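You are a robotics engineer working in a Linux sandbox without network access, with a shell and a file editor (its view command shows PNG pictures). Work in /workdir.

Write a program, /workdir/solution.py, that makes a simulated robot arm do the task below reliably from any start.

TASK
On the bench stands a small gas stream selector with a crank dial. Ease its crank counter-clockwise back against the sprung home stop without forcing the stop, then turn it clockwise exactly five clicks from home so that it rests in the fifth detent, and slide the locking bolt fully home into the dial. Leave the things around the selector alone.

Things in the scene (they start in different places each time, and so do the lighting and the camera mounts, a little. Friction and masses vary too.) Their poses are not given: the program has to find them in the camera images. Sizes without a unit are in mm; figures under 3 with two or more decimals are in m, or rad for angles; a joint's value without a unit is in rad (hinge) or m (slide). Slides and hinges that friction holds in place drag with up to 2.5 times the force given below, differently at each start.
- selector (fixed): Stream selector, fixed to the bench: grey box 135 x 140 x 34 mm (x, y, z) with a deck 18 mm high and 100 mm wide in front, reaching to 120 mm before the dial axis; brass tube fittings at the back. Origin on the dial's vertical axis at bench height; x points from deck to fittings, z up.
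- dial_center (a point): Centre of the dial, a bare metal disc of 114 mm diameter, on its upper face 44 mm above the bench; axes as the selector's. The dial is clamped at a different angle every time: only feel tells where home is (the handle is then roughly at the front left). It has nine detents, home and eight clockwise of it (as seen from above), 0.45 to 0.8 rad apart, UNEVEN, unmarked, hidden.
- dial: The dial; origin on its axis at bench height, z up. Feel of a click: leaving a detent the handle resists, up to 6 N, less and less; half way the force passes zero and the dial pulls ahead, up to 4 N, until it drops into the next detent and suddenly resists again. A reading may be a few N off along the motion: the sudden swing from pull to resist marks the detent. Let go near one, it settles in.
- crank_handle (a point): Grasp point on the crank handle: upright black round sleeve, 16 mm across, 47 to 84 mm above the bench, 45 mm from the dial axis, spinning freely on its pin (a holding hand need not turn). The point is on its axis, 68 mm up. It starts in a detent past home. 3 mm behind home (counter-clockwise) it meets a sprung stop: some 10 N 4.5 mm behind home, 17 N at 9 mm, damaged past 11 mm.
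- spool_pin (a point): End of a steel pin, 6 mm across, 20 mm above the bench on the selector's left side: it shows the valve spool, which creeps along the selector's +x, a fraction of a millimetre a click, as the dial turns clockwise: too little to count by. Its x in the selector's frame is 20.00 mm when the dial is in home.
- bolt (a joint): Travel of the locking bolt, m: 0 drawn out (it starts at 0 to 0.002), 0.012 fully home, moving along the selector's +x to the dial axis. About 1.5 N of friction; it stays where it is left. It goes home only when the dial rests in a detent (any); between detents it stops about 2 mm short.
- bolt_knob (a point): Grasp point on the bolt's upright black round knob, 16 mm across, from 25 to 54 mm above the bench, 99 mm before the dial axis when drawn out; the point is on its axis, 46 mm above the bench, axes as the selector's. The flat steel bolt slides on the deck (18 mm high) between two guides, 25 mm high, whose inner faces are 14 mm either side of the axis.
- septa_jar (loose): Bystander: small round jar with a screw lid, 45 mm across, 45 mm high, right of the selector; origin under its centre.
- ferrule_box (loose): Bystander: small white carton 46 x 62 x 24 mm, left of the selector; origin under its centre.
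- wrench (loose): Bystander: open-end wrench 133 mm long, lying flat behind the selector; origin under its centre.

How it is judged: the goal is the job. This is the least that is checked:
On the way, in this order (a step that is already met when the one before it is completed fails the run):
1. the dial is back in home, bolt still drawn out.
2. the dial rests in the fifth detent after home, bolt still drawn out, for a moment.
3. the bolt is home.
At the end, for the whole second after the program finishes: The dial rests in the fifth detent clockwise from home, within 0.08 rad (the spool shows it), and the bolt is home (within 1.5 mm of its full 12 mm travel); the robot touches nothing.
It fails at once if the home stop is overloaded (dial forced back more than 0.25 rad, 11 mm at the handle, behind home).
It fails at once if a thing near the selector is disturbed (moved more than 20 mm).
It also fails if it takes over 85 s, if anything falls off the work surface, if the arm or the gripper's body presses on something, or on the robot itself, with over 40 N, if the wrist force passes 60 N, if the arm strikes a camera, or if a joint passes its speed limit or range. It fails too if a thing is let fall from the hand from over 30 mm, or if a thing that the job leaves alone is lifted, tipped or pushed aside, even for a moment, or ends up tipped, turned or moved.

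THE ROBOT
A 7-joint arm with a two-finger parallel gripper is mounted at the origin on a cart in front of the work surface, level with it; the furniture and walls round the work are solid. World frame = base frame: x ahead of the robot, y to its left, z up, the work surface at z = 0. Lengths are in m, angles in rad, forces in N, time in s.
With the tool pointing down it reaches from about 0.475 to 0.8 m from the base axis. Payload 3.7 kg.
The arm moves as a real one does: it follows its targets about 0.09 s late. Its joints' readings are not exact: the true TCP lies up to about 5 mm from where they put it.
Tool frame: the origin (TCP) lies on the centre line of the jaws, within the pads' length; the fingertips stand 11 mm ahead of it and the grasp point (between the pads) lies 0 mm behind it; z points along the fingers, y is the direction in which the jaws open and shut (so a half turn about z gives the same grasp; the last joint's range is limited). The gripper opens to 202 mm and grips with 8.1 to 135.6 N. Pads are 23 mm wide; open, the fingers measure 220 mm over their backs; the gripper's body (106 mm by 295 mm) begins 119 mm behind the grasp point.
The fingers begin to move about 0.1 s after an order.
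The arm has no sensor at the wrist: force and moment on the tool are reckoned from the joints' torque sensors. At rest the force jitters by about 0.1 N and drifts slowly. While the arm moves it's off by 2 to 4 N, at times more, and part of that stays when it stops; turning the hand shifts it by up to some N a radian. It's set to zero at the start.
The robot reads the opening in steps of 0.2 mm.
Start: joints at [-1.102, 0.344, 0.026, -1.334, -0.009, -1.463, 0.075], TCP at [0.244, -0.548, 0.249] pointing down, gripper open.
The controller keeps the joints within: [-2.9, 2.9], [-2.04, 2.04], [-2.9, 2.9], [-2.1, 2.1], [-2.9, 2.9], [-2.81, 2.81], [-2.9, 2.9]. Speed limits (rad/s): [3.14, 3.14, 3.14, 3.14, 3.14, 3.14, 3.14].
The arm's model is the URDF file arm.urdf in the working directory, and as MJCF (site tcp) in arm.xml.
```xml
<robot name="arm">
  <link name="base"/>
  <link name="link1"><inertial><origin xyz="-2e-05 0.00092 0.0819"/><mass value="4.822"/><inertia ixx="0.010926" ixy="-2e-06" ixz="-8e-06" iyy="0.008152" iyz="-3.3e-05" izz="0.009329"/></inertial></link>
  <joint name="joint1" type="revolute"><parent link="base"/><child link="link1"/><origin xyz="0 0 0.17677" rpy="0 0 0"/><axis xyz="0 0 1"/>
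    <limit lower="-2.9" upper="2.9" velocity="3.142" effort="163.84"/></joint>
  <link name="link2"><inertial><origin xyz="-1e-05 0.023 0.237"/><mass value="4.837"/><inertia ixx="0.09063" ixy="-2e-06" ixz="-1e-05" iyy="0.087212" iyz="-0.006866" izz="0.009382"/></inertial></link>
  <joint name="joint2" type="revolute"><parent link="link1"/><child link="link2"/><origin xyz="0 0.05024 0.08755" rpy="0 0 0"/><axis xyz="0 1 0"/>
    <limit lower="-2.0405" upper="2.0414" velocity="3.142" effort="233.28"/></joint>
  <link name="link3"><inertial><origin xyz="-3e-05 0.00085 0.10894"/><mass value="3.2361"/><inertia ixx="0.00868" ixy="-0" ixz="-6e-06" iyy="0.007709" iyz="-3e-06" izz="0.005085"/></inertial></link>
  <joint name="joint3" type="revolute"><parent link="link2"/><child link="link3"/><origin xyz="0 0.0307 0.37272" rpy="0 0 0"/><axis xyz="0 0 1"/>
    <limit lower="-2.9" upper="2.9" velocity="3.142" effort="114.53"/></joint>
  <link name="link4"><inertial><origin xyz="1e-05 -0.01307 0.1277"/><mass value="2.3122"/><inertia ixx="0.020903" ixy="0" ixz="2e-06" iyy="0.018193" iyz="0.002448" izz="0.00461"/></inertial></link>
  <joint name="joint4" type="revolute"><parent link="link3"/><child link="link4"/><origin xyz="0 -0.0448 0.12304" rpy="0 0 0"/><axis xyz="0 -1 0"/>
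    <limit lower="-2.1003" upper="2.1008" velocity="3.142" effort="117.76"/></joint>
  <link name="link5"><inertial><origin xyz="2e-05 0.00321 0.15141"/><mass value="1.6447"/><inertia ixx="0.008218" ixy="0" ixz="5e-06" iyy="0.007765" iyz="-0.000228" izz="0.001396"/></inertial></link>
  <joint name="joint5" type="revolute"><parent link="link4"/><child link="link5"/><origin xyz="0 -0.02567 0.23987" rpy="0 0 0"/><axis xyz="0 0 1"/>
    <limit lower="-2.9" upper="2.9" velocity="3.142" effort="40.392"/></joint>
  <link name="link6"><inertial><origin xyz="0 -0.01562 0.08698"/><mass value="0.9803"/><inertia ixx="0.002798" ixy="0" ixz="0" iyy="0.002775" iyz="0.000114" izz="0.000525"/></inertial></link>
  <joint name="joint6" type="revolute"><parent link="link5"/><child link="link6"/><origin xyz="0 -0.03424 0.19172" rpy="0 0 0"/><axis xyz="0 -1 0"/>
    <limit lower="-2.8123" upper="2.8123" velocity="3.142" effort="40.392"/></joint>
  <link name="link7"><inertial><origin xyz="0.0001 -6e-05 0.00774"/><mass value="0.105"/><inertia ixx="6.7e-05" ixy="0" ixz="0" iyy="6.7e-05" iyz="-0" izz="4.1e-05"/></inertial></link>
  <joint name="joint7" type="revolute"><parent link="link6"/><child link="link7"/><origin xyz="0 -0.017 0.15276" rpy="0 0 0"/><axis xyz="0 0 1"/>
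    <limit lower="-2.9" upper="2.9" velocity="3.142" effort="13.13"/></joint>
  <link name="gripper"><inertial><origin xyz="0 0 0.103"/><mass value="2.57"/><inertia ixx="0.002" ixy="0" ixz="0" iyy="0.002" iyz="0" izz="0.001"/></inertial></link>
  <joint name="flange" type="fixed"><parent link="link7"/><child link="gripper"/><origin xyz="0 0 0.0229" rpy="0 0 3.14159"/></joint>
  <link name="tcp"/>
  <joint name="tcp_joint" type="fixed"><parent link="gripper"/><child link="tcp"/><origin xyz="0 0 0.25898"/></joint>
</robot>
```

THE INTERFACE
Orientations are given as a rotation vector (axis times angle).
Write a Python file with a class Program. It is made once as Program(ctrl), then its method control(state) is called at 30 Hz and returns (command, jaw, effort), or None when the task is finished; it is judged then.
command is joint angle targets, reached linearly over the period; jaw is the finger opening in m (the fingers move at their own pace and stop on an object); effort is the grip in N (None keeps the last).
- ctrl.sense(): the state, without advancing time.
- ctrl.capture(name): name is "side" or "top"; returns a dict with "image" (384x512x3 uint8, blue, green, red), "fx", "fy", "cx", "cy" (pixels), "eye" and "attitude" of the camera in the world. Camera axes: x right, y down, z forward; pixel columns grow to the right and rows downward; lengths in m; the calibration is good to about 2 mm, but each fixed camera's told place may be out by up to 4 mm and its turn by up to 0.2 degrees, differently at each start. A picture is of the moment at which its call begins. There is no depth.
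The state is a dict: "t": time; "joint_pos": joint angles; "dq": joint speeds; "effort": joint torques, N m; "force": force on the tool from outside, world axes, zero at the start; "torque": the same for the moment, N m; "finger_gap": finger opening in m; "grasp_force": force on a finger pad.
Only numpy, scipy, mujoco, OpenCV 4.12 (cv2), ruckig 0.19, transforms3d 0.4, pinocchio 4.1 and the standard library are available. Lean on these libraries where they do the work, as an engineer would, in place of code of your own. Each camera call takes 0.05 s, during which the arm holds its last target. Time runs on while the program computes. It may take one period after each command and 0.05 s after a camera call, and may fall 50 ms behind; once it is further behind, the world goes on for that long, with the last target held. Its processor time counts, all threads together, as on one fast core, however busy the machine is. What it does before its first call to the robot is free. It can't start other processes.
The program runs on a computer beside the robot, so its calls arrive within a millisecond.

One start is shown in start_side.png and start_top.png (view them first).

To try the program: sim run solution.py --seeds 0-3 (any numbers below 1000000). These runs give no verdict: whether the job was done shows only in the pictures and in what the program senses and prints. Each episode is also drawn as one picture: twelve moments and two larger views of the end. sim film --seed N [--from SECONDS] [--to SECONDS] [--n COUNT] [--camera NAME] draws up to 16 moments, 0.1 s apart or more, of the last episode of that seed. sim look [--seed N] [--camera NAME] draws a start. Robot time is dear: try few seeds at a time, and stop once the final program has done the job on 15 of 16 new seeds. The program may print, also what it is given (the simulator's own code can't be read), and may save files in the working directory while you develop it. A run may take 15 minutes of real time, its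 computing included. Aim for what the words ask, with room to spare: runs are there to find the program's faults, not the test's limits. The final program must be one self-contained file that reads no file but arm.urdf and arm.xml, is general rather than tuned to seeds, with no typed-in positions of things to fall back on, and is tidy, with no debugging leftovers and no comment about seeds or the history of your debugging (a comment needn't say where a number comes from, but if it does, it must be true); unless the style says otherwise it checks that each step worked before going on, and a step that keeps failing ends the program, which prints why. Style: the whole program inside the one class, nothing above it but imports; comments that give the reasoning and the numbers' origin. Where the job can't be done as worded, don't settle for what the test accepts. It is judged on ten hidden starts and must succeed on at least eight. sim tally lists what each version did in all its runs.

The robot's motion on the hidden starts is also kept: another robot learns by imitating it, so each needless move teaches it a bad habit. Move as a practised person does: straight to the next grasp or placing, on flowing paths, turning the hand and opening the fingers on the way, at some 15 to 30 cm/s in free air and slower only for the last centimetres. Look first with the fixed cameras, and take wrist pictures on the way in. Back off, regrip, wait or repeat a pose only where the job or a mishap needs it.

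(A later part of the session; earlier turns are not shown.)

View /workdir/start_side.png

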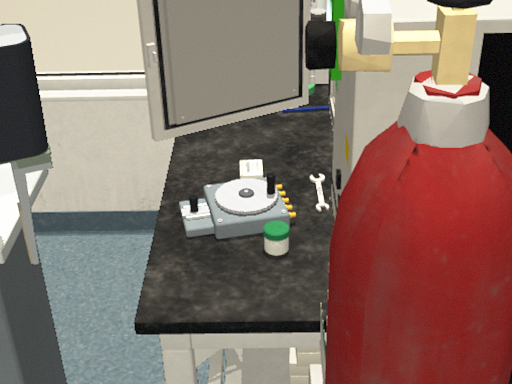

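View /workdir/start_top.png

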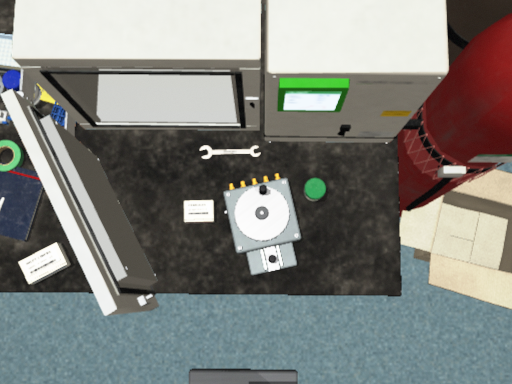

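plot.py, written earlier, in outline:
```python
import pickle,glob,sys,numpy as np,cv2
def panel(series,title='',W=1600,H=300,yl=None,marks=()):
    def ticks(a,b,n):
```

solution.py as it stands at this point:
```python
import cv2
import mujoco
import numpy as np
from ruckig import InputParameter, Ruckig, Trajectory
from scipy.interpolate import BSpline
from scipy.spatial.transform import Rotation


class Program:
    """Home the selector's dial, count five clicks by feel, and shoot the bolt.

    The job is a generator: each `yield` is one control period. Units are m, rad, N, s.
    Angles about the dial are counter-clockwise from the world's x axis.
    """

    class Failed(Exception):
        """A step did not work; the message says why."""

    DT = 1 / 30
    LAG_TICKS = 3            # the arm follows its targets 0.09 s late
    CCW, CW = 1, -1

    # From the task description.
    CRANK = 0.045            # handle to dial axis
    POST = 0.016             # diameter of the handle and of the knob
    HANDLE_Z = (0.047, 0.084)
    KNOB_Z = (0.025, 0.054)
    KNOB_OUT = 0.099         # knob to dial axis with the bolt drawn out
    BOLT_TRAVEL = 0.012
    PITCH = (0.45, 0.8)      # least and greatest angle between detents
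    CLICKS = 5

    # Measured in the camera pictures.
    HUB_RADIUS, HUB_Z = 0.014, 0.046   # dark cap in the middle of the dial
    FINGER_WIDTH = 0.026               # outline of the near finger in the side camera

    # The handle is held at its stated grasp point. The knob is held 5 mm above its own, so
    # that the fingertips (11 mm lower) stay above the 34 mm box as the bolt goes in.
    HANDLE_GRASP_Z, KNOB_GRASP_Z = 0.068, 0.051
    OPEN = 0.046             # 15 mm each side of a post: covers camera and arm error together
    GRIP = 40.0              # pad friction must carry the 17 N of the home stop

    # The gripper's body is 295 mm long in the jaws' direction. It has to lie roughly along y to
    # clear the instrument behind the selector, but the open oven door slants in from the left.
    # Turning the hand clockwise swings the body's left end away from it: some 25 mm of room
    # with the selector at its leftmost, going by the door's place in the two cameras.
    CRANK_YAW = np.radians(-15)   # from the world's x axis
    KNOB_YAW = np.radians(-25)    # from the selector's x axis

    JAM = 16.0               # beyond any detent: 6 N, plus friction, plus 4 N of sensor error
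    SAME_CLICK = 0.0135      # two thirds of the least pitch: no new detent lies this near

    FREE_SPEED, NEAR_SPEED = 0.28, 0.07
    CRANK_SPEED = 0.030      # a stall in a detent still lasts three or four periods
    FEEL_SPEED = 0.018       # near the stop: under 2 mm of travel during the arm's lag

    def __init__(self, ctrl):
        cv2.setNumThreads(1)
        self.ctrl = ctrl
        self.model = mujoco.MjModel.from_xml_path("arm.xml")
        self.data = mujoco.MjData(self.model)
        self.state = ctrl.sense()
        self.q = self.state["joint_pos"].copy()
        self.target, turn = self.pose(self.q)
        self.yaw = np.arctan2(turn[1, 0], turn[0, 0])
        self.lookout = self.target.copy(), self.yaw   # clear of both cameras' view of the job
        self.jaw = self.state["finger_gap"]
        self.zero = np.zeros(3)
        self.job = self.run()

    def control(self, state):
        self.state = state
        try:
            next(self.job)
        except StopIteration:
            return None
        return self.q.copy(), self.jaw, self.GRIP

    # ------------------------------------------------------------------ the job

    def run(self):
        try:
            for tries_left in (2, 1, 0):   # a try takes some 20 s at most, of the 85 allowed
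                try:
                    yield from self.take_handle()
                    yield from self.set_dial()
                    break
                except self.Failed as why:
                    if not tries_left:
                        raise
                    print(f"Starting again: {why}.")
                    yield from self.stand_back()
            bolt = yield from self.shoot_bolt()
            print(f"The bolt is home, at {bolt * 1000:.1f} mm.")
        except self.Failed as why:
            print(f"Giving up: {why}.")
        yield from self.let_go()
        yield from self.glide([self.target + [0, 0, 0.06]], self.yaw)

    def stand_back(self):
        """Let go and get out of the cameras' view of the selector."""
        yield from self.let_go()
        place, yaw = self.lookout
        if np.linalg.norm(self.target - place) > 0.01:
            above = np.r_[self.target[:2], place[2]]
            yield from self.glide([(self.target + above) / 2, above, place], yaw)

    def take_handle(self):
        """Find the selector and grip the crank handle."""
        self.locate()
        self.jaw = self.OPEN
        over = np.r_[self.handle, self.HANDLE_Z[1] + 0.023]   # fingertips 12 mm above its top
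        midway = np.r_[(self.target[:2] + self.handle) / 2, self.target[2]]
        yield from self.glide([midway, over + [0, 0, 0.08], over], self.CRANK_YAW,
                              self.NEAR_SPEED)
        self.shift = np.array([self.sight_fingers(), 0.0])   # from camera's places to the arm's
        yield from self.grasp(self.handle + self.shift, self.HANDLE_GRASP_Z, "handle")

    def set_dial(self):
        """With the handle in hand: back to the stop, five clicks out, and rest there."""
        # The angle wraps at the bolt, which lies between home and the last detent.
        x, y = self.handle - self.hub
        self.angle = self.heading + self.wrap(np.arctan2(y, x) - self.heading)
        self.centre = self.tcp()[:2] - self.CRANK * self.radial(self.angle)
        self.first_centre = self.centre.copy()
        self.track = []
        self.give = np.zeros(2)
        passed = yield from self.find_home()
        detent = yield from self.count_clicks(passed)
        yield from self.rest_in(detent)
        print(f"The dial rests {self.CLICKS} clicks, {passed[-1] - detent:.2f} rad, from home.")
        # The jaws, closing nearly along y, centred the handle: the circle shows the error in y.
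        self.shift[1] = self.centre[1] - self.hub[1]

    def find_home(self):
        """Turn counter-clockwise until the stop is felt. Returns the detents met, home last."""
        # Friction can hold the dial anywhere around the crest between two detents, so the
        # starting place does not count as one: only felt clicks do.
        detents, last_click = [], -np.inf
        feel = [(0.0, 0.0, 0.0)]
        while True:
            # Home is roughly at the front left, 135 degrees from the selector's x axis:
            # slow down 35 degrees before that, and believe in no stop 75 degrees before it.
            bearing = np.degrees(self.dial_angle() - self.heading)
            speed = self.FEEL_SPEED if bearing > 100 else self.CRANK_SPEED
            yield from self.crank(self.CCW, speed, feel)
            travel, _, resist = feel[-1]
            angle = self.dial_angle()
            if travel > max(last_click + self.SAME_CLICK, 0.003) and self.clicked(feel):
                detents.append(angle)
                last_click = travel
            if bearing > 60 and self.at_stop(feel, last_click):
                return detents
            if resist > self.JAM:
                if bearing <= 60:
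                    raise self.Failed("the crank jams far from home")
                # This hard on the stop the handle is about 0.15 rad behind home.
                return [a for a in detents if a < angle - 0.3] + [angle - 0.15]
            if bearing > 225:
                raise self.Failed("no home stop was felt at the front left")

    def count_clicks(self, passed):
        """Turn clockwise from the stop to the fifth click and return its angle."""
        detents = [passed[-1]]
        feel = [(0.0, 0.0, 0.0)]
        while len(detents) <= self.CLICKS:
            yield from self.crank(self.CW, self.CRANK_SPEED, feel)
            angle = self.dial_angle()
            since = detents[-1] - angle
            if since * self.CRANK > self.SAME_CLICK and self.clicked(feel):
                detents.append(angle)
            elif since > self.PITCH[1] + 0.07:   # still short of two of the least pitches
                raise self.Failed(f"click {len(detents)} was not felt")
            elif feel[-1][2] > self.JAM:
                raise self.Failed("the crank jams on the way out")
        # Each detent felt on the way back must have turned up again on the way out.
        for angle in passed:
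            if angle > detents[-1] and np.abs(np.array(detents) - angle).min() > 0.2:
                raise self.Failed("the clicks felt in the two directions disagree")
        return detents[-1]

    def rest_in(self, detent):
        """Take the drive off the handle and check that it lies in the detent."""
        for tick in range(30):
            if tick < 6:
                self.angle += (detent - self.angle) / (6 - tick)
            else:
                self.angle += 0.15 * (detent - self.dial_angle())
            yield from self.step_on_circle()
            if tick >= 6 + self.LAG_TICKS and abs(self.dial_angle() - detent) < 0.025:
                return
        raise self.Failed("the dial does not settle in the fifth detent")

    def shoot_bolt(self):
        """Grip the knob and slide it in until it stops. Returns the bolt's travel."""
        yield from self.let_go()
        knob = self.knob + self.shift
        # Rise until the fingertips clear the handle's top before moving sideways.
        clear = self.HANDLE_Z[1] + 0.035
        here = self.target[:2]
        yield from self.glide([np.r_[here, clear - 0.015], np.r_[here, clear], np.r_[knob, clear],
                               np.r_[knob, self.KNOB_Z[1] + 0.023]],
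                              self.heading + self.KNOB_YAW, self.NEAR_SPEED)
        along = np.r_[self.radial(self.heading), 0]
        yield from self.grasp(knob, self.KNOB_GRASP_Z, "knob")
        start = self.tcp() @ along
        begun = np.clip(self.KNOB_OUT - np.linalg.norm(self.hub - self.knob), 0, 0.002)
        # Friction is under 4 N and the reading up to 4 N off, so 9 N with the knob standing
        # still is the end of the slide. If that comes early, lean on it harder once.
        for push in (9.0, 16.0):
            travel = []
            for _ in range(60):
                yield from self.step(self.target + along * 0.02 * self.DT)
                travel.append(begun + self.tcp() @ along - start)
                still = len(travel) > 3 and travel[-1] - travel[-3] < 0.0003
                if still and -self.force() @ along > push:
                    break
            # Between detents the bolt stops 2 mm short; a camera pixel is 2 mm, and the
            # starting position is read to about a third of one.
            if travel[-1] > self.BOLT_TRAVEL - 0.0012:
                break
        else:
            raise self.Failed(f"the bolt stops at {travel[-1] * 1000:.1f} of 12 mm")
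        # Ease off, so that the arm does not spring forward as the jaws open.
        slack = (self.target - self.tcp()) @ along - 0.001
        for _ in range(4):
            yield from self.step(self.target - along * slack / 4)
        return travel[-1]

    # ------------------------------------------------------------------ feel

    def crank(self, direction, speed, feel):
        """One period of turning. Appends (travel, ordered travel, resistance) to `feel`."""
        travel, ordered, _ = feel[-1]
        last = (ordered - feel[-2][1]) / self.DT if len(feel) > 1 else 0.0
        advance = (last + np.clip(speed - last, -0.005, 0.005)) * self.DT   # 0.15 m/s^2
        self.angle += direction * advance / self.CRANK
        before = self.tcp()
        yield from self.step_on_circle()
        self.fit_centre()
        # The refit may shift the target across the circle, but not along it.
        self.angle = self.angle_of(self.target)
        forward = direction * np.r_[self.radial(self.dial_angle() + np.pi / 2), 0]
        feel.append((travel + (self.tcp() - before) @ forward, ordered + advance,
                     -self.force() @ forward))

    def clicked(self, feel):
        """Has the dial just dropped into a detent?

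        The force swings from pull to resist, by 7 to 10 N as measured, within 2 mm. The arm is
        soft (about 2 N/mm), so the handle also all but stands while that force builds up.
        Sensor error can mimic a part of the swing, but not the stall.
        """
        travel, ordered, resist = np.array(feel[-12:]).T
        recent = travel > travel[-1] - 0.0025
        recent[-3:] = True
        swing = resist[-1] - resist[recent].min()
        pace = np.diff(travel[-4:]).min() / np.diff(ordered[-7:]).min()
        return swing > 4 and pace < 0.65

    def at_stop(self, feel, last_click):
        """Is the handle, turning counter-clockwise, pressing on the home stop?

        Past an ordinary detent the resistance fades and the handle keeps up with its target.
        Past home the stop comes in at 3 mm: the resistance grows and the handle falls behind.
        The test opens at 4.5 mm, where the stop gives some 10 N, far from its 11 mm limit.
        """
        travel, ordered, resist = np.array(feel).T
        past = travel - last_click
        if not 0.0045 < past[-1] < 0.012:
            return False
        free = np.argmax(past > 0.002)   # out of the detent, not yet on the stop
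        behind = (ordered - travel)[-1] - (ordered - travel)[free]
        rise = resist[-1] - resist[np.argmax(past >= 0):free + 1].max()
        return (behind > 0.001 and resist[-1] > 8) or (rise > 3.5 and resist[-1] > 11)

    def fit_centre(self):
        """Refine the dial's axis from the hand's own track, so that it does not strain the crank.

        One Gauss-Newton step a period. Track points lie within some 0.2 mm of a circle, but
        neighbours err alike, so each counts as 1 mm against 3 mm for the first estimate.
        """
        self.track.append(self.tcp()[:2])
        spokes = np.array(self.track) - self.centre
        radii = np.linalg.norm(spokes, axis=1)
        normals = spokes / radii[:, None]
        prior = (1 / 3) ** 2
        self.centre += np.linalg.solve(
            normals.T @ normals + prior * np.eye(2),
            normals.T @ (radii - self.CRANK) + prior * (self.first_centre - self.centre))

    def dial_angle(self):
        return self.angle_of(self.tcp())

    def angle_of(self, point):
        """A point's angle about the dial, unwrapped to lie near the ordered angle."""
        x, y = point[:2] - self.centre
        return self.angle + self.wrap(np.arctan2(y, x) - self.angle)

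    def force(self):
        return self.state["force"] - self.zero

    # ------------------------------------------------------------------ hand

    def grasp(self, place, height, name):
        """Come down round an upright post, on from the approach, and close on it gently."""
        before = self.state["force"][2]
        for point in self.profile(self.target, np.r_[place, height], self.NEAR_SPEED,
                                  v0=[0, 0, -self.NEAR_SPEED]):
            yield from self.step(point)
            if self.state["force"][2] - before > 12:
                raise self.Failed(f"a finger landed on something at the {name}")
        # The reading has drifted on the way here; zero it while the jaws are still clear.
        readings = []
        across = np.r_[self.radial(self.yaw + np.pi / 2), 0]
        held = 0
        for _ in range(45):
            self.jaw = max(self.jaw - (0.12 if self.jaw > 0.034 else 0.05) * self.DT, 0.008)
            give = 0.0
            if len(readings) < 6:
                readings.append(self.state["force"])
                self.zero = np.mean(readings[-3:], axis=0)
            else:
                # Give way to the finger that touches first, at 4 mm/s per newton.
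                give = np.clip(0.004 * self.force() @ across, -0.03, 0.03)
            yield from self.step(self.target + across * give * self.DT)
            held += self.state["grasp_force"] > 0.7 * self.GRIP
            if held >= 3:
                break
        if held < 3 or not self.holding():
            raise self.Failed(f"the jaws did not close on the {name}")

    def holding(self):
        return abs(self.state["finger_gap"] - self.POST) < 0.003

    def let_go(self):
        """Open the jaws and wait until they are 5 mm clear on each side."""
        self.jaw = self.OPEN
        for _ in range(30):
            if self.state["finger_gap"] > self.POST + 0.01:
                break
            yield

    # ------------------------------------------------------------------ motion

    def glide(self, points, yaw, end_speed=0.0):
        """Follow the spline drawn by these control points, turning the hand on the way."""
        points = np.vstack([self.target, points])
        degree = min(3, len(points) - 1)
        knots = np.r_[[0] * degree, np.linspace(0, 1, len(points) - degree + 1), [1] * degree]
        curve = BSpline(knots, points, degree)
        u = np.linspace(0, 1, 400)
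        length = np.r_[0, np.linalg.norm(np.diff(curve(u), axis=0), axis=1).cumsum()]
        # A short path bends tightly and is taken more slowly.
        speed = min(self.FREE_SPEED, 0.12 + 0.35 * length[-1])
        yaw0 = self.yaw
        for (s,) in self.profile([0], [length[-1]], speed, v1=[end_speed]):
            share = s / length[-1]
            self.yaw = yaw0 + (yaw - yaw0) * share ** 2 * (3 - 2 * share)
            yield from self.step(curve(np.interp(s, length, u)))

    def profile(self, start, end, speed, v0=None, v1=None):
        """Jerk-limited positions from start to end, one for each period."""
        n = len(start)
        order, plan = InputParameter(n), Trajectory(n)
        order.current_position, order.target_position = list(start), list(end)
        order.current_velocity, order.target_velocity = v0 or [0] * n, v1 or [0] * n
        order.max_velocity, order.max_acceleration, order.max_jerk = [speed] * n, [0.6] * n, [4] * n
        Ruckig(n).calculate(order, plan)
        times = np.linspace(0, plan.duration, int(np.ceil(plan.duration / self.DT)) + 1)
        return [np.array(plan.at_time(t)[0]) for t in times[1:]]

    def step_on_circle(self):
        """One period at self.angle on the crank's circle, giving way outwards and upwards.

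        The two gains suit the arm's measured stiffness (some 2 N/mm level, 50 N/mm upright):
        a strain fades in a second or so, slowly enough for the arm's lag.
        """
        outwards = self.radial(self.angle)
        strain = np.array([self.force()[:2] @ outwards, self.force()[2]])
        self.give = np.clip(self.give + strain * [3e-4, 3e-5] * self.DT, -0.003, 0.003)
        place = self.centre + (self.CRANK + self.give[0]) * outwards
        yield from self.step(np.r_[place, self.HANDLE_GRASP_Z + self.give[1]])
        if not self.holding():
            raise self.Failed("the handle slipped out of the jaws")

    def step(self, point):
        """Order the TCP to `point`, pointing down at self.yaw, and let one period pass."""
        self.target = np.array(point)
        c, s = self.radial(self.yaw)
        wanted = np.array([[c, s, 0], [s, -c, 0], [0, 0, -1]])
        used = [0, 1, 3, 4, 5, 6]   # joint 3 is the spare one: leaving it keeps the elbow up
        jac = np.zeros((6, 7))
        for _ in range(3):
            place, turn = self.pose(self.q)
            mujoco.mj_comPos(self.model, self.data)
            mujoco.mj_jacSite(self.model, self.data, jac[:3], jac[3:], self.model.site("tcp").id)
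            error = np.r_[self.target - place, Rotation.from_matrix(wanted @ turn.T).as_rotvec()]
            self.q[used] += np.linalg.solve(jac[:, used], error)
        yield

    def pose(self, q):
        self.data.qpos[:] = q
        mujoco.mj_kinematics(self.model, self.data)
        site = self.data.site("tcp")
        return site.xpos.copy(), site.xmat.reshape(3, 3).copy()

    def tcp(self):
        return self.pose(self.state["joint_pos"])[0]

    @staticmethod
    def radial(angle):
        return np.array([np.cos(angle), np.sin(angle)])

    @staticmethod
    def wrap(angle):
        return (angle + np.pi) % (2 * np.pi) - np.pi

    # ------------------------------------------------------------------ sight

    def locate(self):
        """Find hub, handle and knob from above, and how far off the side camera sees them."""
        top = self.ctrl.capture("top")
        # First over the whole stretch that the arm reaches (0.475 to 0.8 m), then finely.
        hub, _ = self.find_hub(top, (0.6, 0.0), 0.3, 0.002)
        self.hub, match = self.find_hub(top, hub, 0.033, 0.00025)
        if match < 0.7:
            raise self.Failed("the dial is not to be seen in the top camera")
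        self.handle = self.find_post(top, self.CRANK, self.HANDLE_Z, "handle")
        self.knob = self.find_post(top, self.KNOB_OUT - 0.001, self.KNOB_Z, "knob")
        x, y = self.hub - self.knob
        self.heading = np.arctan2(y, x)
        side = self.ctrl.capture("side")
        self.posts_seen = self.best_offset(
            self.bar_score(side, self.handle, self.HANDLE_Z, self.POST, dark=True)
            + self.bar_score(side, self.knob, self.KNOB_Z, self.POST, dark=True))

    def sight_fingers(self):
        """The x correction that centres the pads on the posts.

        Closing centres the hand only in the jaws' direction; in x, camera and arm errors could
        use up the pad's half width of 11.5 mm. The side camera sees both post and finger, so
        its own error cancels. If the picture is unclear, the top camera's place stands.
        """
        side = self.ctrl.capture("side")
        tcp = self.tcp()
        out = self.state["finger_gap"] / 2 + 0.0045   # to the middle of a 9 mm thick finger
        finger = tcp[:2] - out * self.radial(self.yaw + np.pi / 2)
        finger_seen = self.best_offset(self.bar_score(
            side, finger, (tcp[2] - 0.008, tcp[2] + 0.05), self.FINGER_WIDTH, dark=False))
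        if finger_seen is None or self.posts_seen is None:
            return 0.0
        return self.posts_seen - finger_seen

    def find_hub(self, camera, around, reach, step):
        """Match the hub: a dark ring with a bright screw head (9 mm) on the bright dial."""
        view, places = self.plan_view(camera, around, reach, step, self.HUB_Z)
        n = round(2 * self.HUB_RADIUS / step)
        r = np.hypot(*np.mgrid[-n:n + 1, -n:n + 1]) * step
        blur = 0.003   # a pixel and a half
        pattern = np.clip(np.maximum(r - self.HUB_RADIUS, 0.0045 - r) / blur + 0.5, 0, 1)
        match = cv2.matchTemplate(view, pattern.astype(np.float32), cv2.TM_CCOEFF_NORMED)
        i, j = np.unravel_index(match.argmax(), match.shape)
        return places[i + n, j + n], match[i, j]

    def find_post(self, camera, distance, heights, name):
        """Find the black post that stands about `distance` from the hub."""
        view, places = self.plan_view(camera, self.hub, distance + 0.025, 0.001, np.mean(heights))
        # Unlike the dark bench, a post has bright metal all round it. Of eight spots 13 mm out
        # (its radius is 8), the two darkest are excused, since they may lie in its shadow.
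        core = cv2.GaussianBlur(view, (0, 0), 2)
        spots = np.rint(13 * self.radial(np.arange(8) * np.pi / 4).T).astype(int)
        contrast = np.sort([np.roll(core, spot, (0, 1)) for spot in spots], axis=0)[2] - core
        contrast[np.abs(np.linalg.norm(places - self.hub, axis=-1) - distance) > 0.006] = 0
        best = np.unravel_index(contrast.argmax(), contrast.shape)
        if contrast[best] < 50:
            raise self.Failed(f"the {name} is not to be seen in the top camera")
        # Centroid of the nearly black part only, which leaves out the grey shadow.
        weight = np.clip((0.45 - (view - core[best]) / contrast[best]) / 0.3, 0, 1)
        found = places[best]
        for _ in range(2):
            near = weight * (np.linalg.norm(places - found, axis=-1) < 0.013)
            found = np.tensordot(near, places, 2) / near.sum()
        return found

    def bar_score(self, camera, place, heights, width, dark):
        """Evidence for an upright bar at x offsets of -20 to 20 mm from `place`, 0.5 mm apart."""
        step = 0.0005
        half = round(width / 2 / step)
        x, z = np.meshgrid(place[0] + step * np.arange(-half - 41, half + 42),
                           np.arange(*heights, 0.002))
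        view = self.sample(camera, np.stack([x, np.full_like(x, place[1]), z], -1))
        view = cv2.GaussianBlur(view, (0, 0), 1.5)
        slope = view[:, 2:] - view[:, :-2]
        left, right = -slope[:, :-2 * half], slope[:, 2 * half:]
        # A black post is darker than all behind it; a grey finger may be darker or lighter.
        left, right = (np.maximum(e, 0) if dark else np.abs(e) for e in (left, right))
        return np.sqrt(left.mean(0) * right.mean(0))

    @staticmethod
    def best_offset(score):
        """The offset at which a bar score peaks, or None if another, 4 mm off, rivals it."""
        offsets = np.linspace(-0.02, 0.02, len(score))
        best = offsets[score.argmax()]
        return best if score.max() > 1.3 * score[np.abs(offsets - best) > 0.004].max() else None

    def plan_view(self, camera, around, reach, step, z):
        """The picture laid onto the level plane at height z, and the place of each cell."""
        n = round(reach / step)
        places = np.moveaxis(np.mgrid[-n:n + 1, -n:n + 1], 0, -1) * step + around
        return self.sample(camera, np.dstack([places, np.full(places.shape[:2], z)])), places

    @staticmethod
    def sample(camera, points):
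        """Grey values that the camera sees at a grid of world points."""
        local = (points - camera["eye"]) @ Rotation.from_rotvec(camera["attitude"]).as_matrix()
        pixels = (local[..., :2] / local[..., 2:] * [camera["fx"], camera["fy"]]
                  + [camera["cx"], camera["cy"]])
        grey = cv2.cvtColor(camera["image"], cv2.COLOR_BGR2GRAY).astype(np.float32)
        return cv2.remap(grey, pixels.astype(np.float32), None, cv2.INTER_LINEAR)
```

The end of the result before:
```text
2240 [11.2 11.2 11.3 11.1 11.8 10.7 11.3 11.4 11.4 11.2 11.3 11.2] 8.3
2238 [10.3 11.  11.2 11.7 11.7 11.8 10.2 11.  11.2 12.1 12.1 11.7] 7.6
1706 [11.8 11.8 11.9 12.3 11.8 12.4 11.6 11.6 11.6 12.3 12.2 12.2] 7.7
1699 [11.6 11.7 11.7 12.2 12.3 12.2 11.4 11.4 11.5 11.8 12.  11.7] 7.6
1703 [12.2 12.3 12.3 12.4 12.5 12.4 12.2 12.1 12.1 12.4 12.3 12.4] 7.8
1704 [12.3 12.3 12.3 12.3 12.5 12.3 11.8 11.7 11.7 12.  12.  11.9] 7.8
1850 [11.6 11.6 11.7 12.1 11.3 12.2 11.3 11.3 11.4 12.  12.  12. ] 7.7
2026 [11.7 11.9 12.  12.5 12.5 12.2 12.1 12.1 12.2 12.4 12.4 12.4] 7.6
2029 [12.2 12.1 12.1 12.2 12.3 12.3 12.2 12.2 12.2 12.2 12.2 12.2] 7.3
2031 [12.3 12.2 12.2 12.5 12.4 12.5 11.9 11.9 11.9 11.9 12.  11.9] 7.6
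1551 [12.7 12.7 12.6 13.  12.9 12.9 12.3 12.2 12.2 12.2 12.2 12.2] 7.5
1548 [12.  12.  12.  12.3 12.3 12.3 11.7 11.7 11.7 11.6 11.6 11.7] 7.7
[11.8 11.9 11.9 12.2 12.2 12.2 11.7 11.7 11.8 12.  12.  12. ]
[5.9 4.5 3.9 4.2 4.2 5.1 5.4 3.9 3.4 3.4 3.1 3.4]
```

```bash
cd /workdir; python3 - <<'E'
s=open('solution.py').read()
def between(a,b,new):
    global s
    i=s.index(a);j=s.index(b,i);s=s[:i]+new+s[j:]
between("        # Centroid of the nearly black","    def bar_score",'''        # Centroid of the nearly black part only: a shadow, which has been seen as dark as 0.3 of
        # the way from the post's grey to the metal's, would pull it aside by over a millimetre.
        found = places[best]
        for _ in range(2):
            r = np.linalg.norm(places - found, axis=-1)
            black = np.median(view[r < 0.005])
            bright = np.percentile(view[(r > 0.010) & (r < 0.013)], 75)
            weight = np.clip((0.22 - (view - black) / (bright - black)) / 0.12, 0, 1) * (r < 0.012)
            found = np.tensordot(weight, places, 2) / weight.sum()
        return found

''')
between("        for push in (9.0","    # ------------------------------------------------------------------ feel",'''        for push in (9.0, 14.0):
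            travel = []
            for _ in range(60):
                yield from self.step(self.target + along * 0.02 * self.DT)
                travel.append(begun + self.tcp() @ along - start)
                still = len(travel) > 3 and travel[-1] - travel[-3] < 0.0003
                if still and -self.force() @ along > push:
                    break
            # Between detents the bolt stops 2 mm short; this reading scatters by about 0.4 mm.
            home = travel[-1] > self.BOLT_TRAVEL - 0.0012
            if home:
                break
        # Ease off, so that the arm does not spring forward as the jaws open.
        slack = (self.target - self.tcp()) @ along - 0.001
        for _ in range(4):
            yield from self.step(self.target - along * slack / 4)
        if not home:
            raise self.Failed(f"the bolt stops at {travel[-1] * 1000:.1f} of 12 mm")
        return travel[-1]

''')
open('solution.py','w').write(s)
E
python3 - <<'E'
import solution,base,glob,pickle,numpy as np
B=base.Program.__new__(base.Program);o=[]
for f in sorted(glob.glob('data/*.pk')):
    d,st=pickle.load(open(f,'rb'))
    class C:
        def sense(s): return st
        def capture(s,n): return d[n]
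    P=solution.Program(C());P.locate();h,a,b,_=B.locate(d['top'])
    o.append(np.r_[np.linalg.norm(P.handle-h),np.linalg.norm(P.knob-h),P.handle-a,P.knob-b,P.posts_seen]*1e3)
print(np.round(o,1))
E
awk 'length>100' solution.py; sim run solution.py --seeds 200-207 | grep -v drawn
```

```text
[[45.2 98.   0.1  0.2 -0.   0.3 -3. ]
 [45.4 96.9  0.  -0.1 -0.1 -0.3 -1.5]
 [45.2 97.7 -0.1  0.1  0.   0.1  5.5]
 [45.  98.6 -0.1  0.  -0.   0.1 -4.5]
 [45.5 97.8 -0.   0.1 -0.1  0.1 -4. ]
 [46.  97.7 -0.1 -0.2 -0.3 -0.2 -1.5]
 [44.5 97.2 -0.9 -0.  -0.1 -0.1  1. ]
 [45.3 98.3  0.1 -0.1  0.3 -0.2  5.5]
 [45.4 98.  -0.2  0.1  0.   0.   2.5]
 [45.6 98.8  0.   0.3  0.1  0.6 -2. ]
 [42.6 98.4 -2.9 -0.2 -0.1 -0.  -0.5]
 [44.7 98.  -0.   0.1  0.   0.   3. ]
 [45.4 98.6  0.   0.1 -0.  -0.   3.5]
 [44.9 96.7 -0.1 -0.   0.1  0.1 -3.5]
 [44.2 97.6 -1.1 -0.2  0.   0.1  2. ]
 [43.1 97.8 -2.7  0.1  0.1  0.  -8. ]]
seed 200: ran (18.92 s)
  peaks (forces smoothed over 0.04 s; joint_speed as a share of its limit): {'wrist_N': 11.33, 'joint_speed': 0.18}
  printed:
    The dial rests 5 clicks, 3.10 rad, from home.
    The bolt is home, at 12.0 mm.
seed 201: ran (18.58 s)
  peaks (forces smoothed over 0.04 s; joint_speed as a share of its limit): {'wrist_N': 12.36, 'joint_speed': 0.18}
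  printed:
    The dial rests 5 clicks, 3.11 rad, from home.
    The bolt is home, at 12.0 mm.
seed 202: ran (18.78 s)
  peaks (forces smoothed over 0.04 s; joint_speed as a share of its limit): {'wrist_N': 11.1, 'joint_speed': 0.17}
  printed:
    The dial rests 5 clicks, 3.10 rad, from home.
    The bolt is home, at 11.5 mm.
seed 203: ran (20.62 s)
  peaks (forces smoothed over 0.04 s; joint_speed as a share of its limit): {'wrist_N': 12.61, 'joint_speed': 0.17}
  printed:
    The dial rests 5 clicks, 3.11 rad, from home.
    The bolt is home, at 12.1 mm.
seed 204: ran (21.15 s)
  peaks (forces smoothed over 0.04 s; joint_speed as a share of its limit): {'wrist_N': 14.52, 'joint_speed': 0.17}
  printed:
    The dial rests 5 clicks, 3.10 rad, from home.
    The bolt is home, at 12.7 mm.
seed 205: ran (20.12 s)
  peaks (forces smoothed over 0.04 s; joint_speed as a share of its limit): {'wrist_N': 15.89, 'joint_speed': 0.16}
  printed:
    The dial rests 5 clicks, 3.10 rad, from home.
    The bolt is home, at 12.4 mm.
seed 206: ran (21.88 s)
  peaks (forces smoothed over 0.04 s; joint_speed as a share of its limit): {'wrist_N': 12.46, 'joint_speed': 0.16}
  printed:
    The dial rests 5 clicks, 3.10 rad, from home.
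    The bolt is home, at 12.7 mm.
seed 207: ran (17.75 s)
  peaks (forces smoothed over 0.04 s; joint_speed as a share of its limit): {'wrist_N': 12.01, 'joint_speed': 0.18}
  printed:
    The dial rests 5 clicks, 3.10 rad, from home.
    The bolt is home, at 12.0 mm.
8 run
```

```bash
cd /workdir; python3 - <<'E'
s=open('solution.py').read()
a="            black = np.median(view[r < 0.005])\n";assert a in s
s=s.replace(a,"            black = np.percentile(view[r < 0.005], 85)   # glare makes the top the lighter part\n")
open('solution.py','w').write(s)
E
python3 - <<'E'
import solution,base,glob,pickle,numpy as np
from plot import load
B=base.Program.__new__(base.Program);o=[]
for f in sorted(glob.glob('data/*.pk')):
    d,st=pickle.load(open(f,'rb'))
    class C:
        def sense(s): return st
        def capture(s,n): return d[n]
    P=solution.Program(C());P.locate();h,a,b,_=B.locate(d['top'])
    o.append(np.r_[np.linalg.norm(P.handle-h),np.linalg.norm(P.knob-h)]*1e3)
print(np.round(o,1).T);e=[]
for f in sorted(glob.glob('logs/*'))+sorted(glob.glob('old2/*')):
    D,pics,info=load(f);tops=[c for n,c,*_ in pics if n=='top']
    if D['t'][-1]<10: continue
    P.hub=info['hub'];e.append([99-1e3*np.linalg.norm(P.find_post(tops[-1],.088,P.KNOB_Z,'')-P.hub)]+[1e3*np.linalg.norm(P.find_post(c,.045,P.HANDLE_Z,'')-P.hub) for c in(tops[0],tops[-1])])
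print(np.round(e,1).T)
E
awk 'length>100' solution.py
```

```text
[[45.3 45.4 45.2 45.1 45.5 46.  45.3 45.3 45.5 45.6 45.3 44.8 45.4 44.8
  44.9 44.9]
 [98.  96.9 97.7 98.5 97.8 97.6 97.2 98.3 98.  98.8 98.4 98.  98.6 96.8
  97.6 97.8]]
[[11.4 11.1 11.6 11.4 12.2 11.7 11.3 12.2 12.1 12. ]
 [44.8 44.8 44.9 45.4 44.9 44.8 44.8 45.3 45.1 45.5]
 [44.  44.5 44.8 44.9 45.5 44.4 44.6 45.  44.7 45.2]]
```

```bash
cd /workdir; sim run solution.py --seeds 300-307 | grep -v drawn | paste - - - - - | sed 's/(forces smoothed[^)]*)//;s/  */ /g'; sim run solution.py --seeds 308-315 | grep -v drawn| paste - - - - - | sed 's/(forces smoothed[^)]*)//;s/  */ /g'; ls pics | tail -20
```

```text
seed 300: ran (20.98 s)	 peaks : {'wrist_N': 12.35, 'joint_speed': 0.17}	 printed:	 The dial rests 5 clicks, 3.11 rad, from home.	 The bolt is home, at 11.9 mm.
seed 301: ran (22.25 s)	 peaks : {'wrist_N': 12.24, 'joint_speed': 0.16}	 printed:	 The dial rests 5 clicks, 3.11 rad, from home.	 The bolt is home, at 12.6 mm.
seed 302: ran (19.28 s)	 peaks : {'wrist_N': 14.53, 'joint_speed': 0.17}	 printed:	 The dial rests 5 clicks, 3.10 rad, from home.	 The bolt is home, at 12.5 mm.
seed 303: ran (19.28 s)	 peaks : {'wrist_N': 11.76, 'joint_speed': 0.17}	 printed:	 The dial rests 5 clicks, 3.10 rad, from home.	 The bolt is home, at 11.7 mm.
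seed 304: ran (18.85 s)	 peaks : {'wrist_N': 15.61, 'joint_speed': 0.18}	 printed:	 The dial rests 5 clicks, 3.11 rad, from home.	 The bolt is home, at 11.2 mm.
seed 305: ran (19.82 s)	 peaks : {'wrist_N': 12.6, 'joint_speed': 0.17}	 printed:	 The dial rests 5 clicks, 3.11 rad, from home.	 The bolt is home, at 12.0 mm.
seed 306: ran (19.98 s)	 peaks : {'wrist_N': 11.83, 'joint_speed': 0.17}	 printed:	 The dial rests 5 clicks, 3.10 rad, from home.	 The bolt is home, at 11.9 mm.
seed 307: ran (20.65 s)	 peaks : {'wrist_N': 12.59, 'joint_speed': 0.17}	 printed:	 The dial rests 5 clicks, 3.11 rad, from home.	 The bolt is home, at 12.4 mm.
8 run				
seed 308: ran (18.32 s)	 peaks : {'wrist_N': 11.74, 'joint_speed': 0.17}	 printed:	 The dial rests 5 clicks, 3.10 rad, from home.	 The bolt is home, at 12.2 mm.
seed 309: ran (20.68 s)	 peaks : {'wrist_N': 13.09, 'joint_speed': 0.16}	 printed:	 The dial rests 5 clicks, 3.10 rad, from home.	 The bolt is home, at 12.3 mm.
seed 310: ran (22.88 s)	 peaks : {'wrist_N': 11.23, 'joint_speed': 0.17}	 printed:	 The dial rests 5 clicks, 3.10 rad, from home.	 The bolt is home, at 12.2 mm.
seed 311: ran (17.78 s)	 peaks : {'wrist_N': 13.39, 'joint_speed': 0.18}	 printed:	 The dial rests 5 clicks, 3.11 rad, from home.	 The bolt is home, at 12.0 mm.
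seed 312: ran (19.52 s)	 peaks : {'wrist_N': 13.19, 'joint_speed': 0.22}	 printed:	 The dial rests 5 clicks, 3.12 rad, from home.	 The bolt is home, at 12.4 mm.
seed 313: ran (19.45 s)	 peaks : {'wrist_N': 13.65, 'joint_speed': 0.17}	 printed:	 The dial rests 5 clicks, 3.11 rad, from home.	 The bolt is home, at 12.4 mm.
seed 314: ran (20.52 s)	 peaks : {'wrist_N': 14.77, 'joint_speed': 0.16}	 printed:	 The dial rests 5 clicks, 3.10 rad, from home.	 The bolt is home, at 11.7 mm.
seed 315: ran (21.75 s)	 peaks : {'wrist_N': 14.08, 'joint_speed': 0.17}	 printed:	 The dial rests 5 clicks, 3.11 rad, from home.	 The bolt is home, at 12.6 mm.
8 run				
film_57_207.png
film_65_300.png
film_65_301.png
film_65_302.png
film_65_303.png
film_65_304.png
film_65_305.png
film_65_306.png
film_65_307.png
film_73_308.png
film_73_309.png
film_73_310.png
film_73_311.png
film_73_312.png
film_73_313.png
film_73_314.png
film_73_315.png
look_1.png
part_0_0.png
part_1_9.png
```

```bash
cd /workdir; python3 - <<'E'
import cv2,glob,numpy as np
T=[cv2.imread(f)[830:1030,740:1060] for f in sorted(glob.glob('pics/film_65_3*')+glob.glob('pics/film_73_3*'))]
cv2.imwrite('z.png',cv2.resize(np.vstack([np.hstack(T[i:i+4]) for i in range(0,16,4)]),None,fx=1.4,fy=1.4))
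E
sim tally; sed -n 1,125p solution.py
```

View /workdir/z.png

View /workdir/pics/film_65_304.png

```text
version 1, grab.py: 16 runs, on seeds 0-15; peak wrist force 0 N, highest fall 0 mm, largest shift of a thing to be left alone 0 mm
version 2, base.py: 2 runs, on seeds 0-1; peak wrist force 15 N, highest fall 0 mm, largest shift of a thing to be left alone 0 mm
version 3, dev.py: 3 runs, on seeds 1-3; peak wrist force 31 N, highest fall 0 mm, largest shift of a thing to be left alone 0 mm
version 4, dev.py: 4 runs, on seeds 2,4-6; peak wrist force 22 N, highest fall 0 mm, largest shift of a thing to be left alone 0 mm
version 5, dev.py: 4 runs, on seeds 6-9; peak wrist force 13 N, highest fall 0 mm, largest shift of a thing to be left alone 0 mm
version 6, devf.py: 1 runs, on seeds 9; peak wrist force 14 N, highest fall 0 mm, largest shift of a thing to be left alone 0 mm
version 7, devf.py: 6 runs, on seeds 1-2,6-9; peak wrist force 2 N, highest fall 0 mm, largest shift of a thing to be left alone 0 mm
version 8, dev.py: 3 runs, on seeds 1,12-13; peak wrist force 15 N, highest fall 0 mm, largest shift of a thing to be left alone 0 mm
version 9, solution.py: 8 runs, on seeds 100-107; peak wrist force 26 N, highest fall 0 mm, largest shift of a thing to be left alone 0 mm
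version 10, dev.py: 2 runs, on seeds 102,104; peak wrist force 26 N, highest fall 0 mm, largest shift of a thing to be left alone 0 mm
version 11, solution.py: 8 runs, on seeds 200-207; peak wrist force 16 N, highest fall 0 mm, largest shift of a thing to be left alone 0 mm
version 12, solution.py as it stands: 16 runs, on seeds 300-315; peak wrist force 16 N, highest fall 0 mm, largest shift of a thing to be left alone 0 mm
import cv2
import mujoco
import numpy as np
from ruckig import InputParameter, Ruckig, Trajectory
from scipy.interpolate import BSpline
from scipy.spatial.transform import Rotation


class Program:
    """Home the selector's dial, count five clicks by feel, and shoot the bolt.

    The job is a generator: each `yield` is one control period. Units are m, rad, N, s.
    Angles about the dial are counter-clockwise from the world's x axis.
    """

    class Failed(Exception):
        """A step did not work; the message says why."""

    DT = 1 / 30
    LAG_TICKS = 3            # the arm follows its targets 0.09 s late
    CCW, CW = 1, -1

    # From the task description.
    CRANK = 0.045            # handle to dial axis
    POST = 0.016             # diameter of the handle and of the knob
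    HANDLE_Z = (0.047, 0.084)
    KNOB_Z = (0.025, 0.054)
    KNOB_OUT = 0.099         # knob to dial axis with the bolt drawn out
    BOLT_TRAVEL = 0.012
    PITCH = (0.45, 0.8)      # least and greatest angle between detents
    CLICKS = 5

    # Measured in the camera pictures.
    HUB_RADIUS, HUB_Z = 0.014, 0.046   # dark cap in the middle of the dial
    FINGER_WIDTH = 0.026               # outline of the near finger in the side camera

    # The handle is held at its stated grasp point. The knob is held 5 mm above its own, so
    # that the fingertips (11 mm lower) stay above the 34 mm box as the bolt goes in.
    HANDLE_GRASP_Z, KNOB_GRASP_Z = 0.068, 0.051
    OPEN = 0.046             # 15 mm each side of a post: covers camera and arm error together
    GRIP = 40.0              # pad friction must carry the 17 N of the home stop

    # The gripper's body is 295 mm long in the jaws' direction. It has to lie roughly along y to
    # clear the instrument behind the selector, but the open oven door slants in from the left.
    # Turning the hand clockwise swings the body's left end away from it: some 25 mm of room
    # with the selector at its leftmost, going by the door's place in the two cameras.
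    CRANK_YAW = np.radians(-15)   # from the world's x axis
    KNOB_YAW = np.radians(-25)    # from the selector's x axis

    JAM = 16.0               # beyond any detent: 6 N, plus friction, plus 4 N of sensor error
    SAME_CLICK = 0.0135      # two thirds of the least pitch: no new detent lies this near

    FREE_SPEED, NEAR_SPEED = 0.28, 0.07
    CRANK_SPEED = 0.030      # a stall in a detent still lasts three or four periods
    FEEL_SPEED = 0.018       # near the stop: under 2 mm of travel during the arm's lag

    def __init__(self, ctrl):
        cv2.setNumThreads(1)
        self.ctrl = ctrl
        self.model = mujoco.MjModel.from_xml_path("arm.xml")
        self.data = mujoco.MjData(self.model)
        self.state = ctrl.sense()
        self.q = self.state["joint_pos"].copy()
        self.target, turn = self.pose(self.q)
        self.yaw = np.arctan2(turn[1, 0], turn[0, 0])
        self.lookout = self.target.copy(), self.yaw   # clear of both cameras' view of the job
        self.jaw = self.state["finger_gap"]
        self.zero = np.zeros(3)
        self.job = self.run()

    def control(self, state):
        self.state = state
        try:
            next(self.job)
        except StopIteration:
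            return None
        return self.q.copy(), self.jaw, self.GRIP

    # ------------------------------------------------------------------ the job

    def run(self):
        try:
            for tries_left in (2, 1, 0):   # a try takes some 20 s at most, of the 85 allowed
                try:
                    yield from self.take_handle()
                    yield from self.set_dial()
                    break
                except self.Failed as why:
                    if not tries_left:
                        raise
                    print(f"Starting again: {why}.")
                    yield from self.stand_back()
            bolt = yield from self.shoot_bolt()
            print(f"The bolt is home, at {bolt * 1000:.1f} mm.")
        except self.Failed as why:
            print(f"Giving up: {why}.")
        yield from self.let_go()
        yield from self.glide([self.target + [0, 0, 0.06]], self.yaw)

    def stand_back(self):
        """Let go and get out of the cameras' view of the selector."""
        yield from self.let_go()
        place, yaw = self.lookout
        if np.linalg.norm(self.target - place) > 0.01:
            above = np.r_[self.target[:2], place[2]]
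            yield from self.glide([(self.target + above) / 2, above, place], yaw)

    def take_handle(self):
        """Find the selector and grip the crank handle."""
        self.locate()
        self.jaw = self.OPEN
        over = np.r_[self.handle, self.HANDLE_Z[1] + 0.023]   # fingertips 12 mm above its top
        midway = np.r_[(self.target[:2] + self.handle) / 2, self.target[2]]
        yield from self.glide([midway, over + [0, 0, 0.08], over], self.CRANK_YAW,
                              self.NEAR_SPEED)
        self.shift = np.array([self.sight_fingers(), 0.0])   # from camera's places to the arm's
        yield from self.grasp(self.handle + self.shift, self.HANDLE_GRASP_Z, "handle")

    def set_dial(self):
        """With the handle in hand: back to the stop, five clicks out, and rest there."""
        # The angle wraps at the bolt, which lies between home and the last detent.
        x, y = self.handle - self.hub
        self.angle = self.heading + self.wrap(np.arctan2(y, x) - self.heading)
        self.centre = self.tcp()[:2] - self.CRANK * self.radial(self.angle)
        self.first_centre = self.centre.copy()
```

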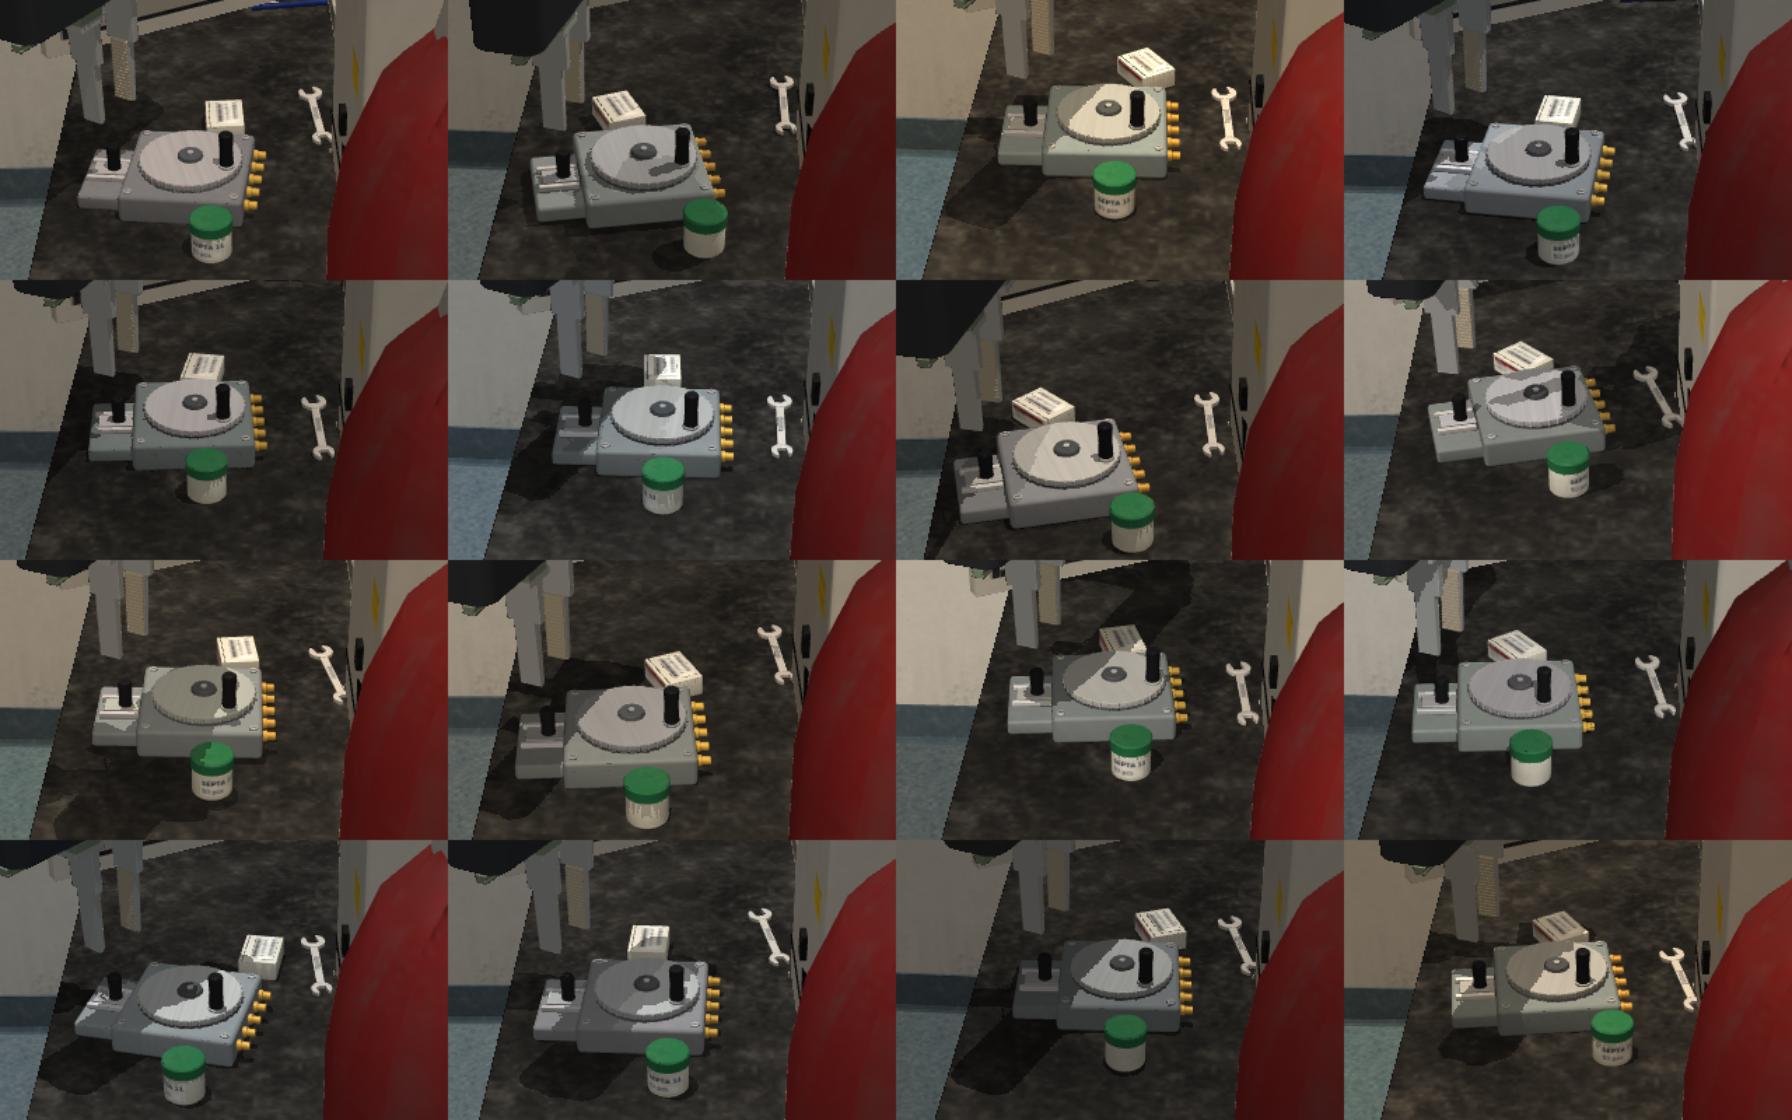

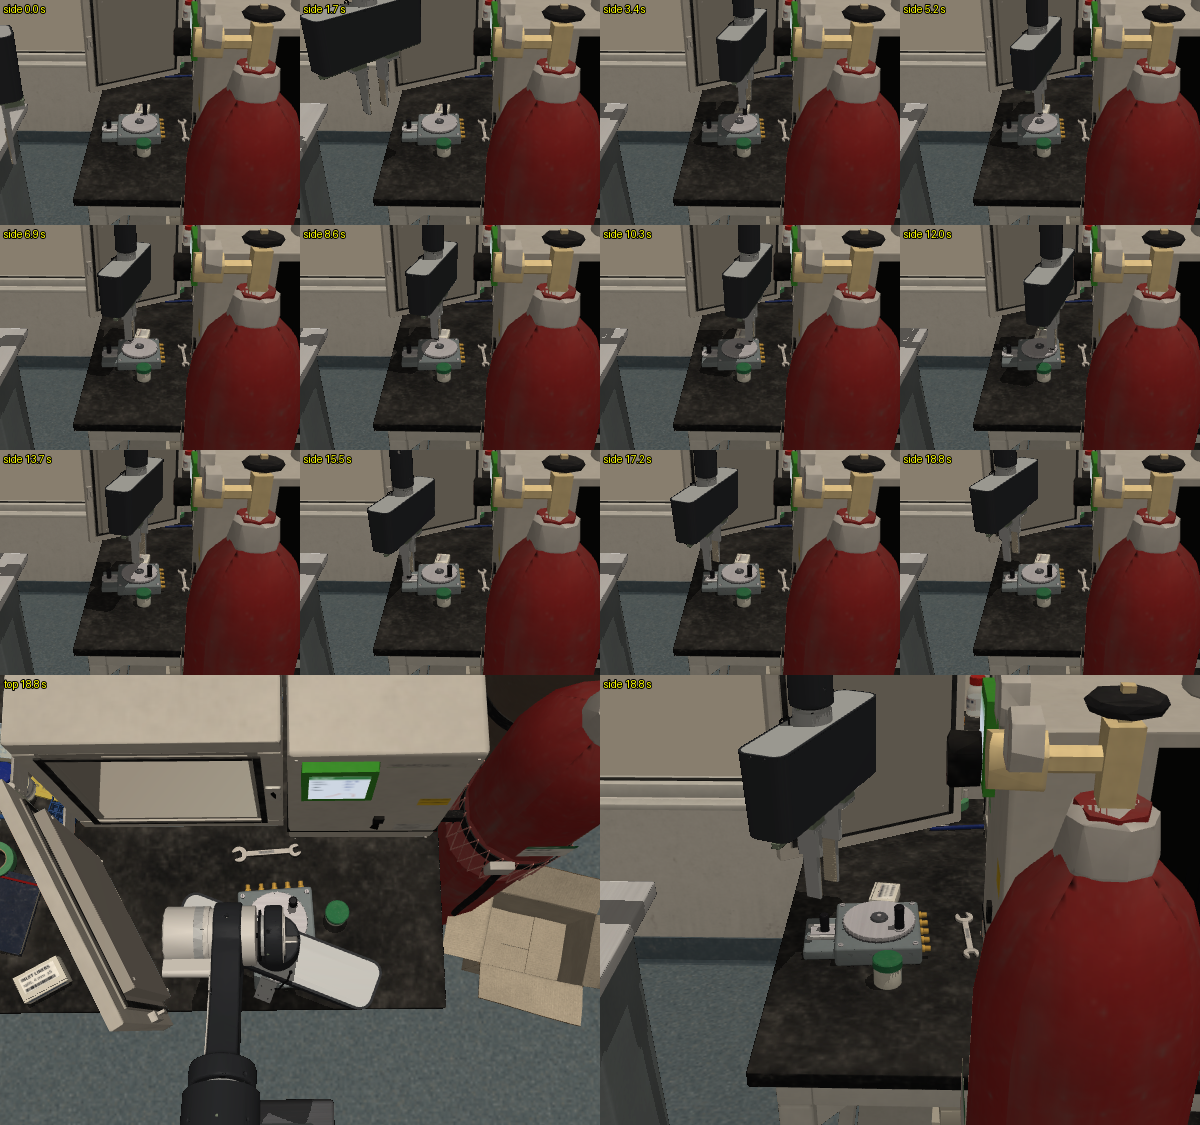

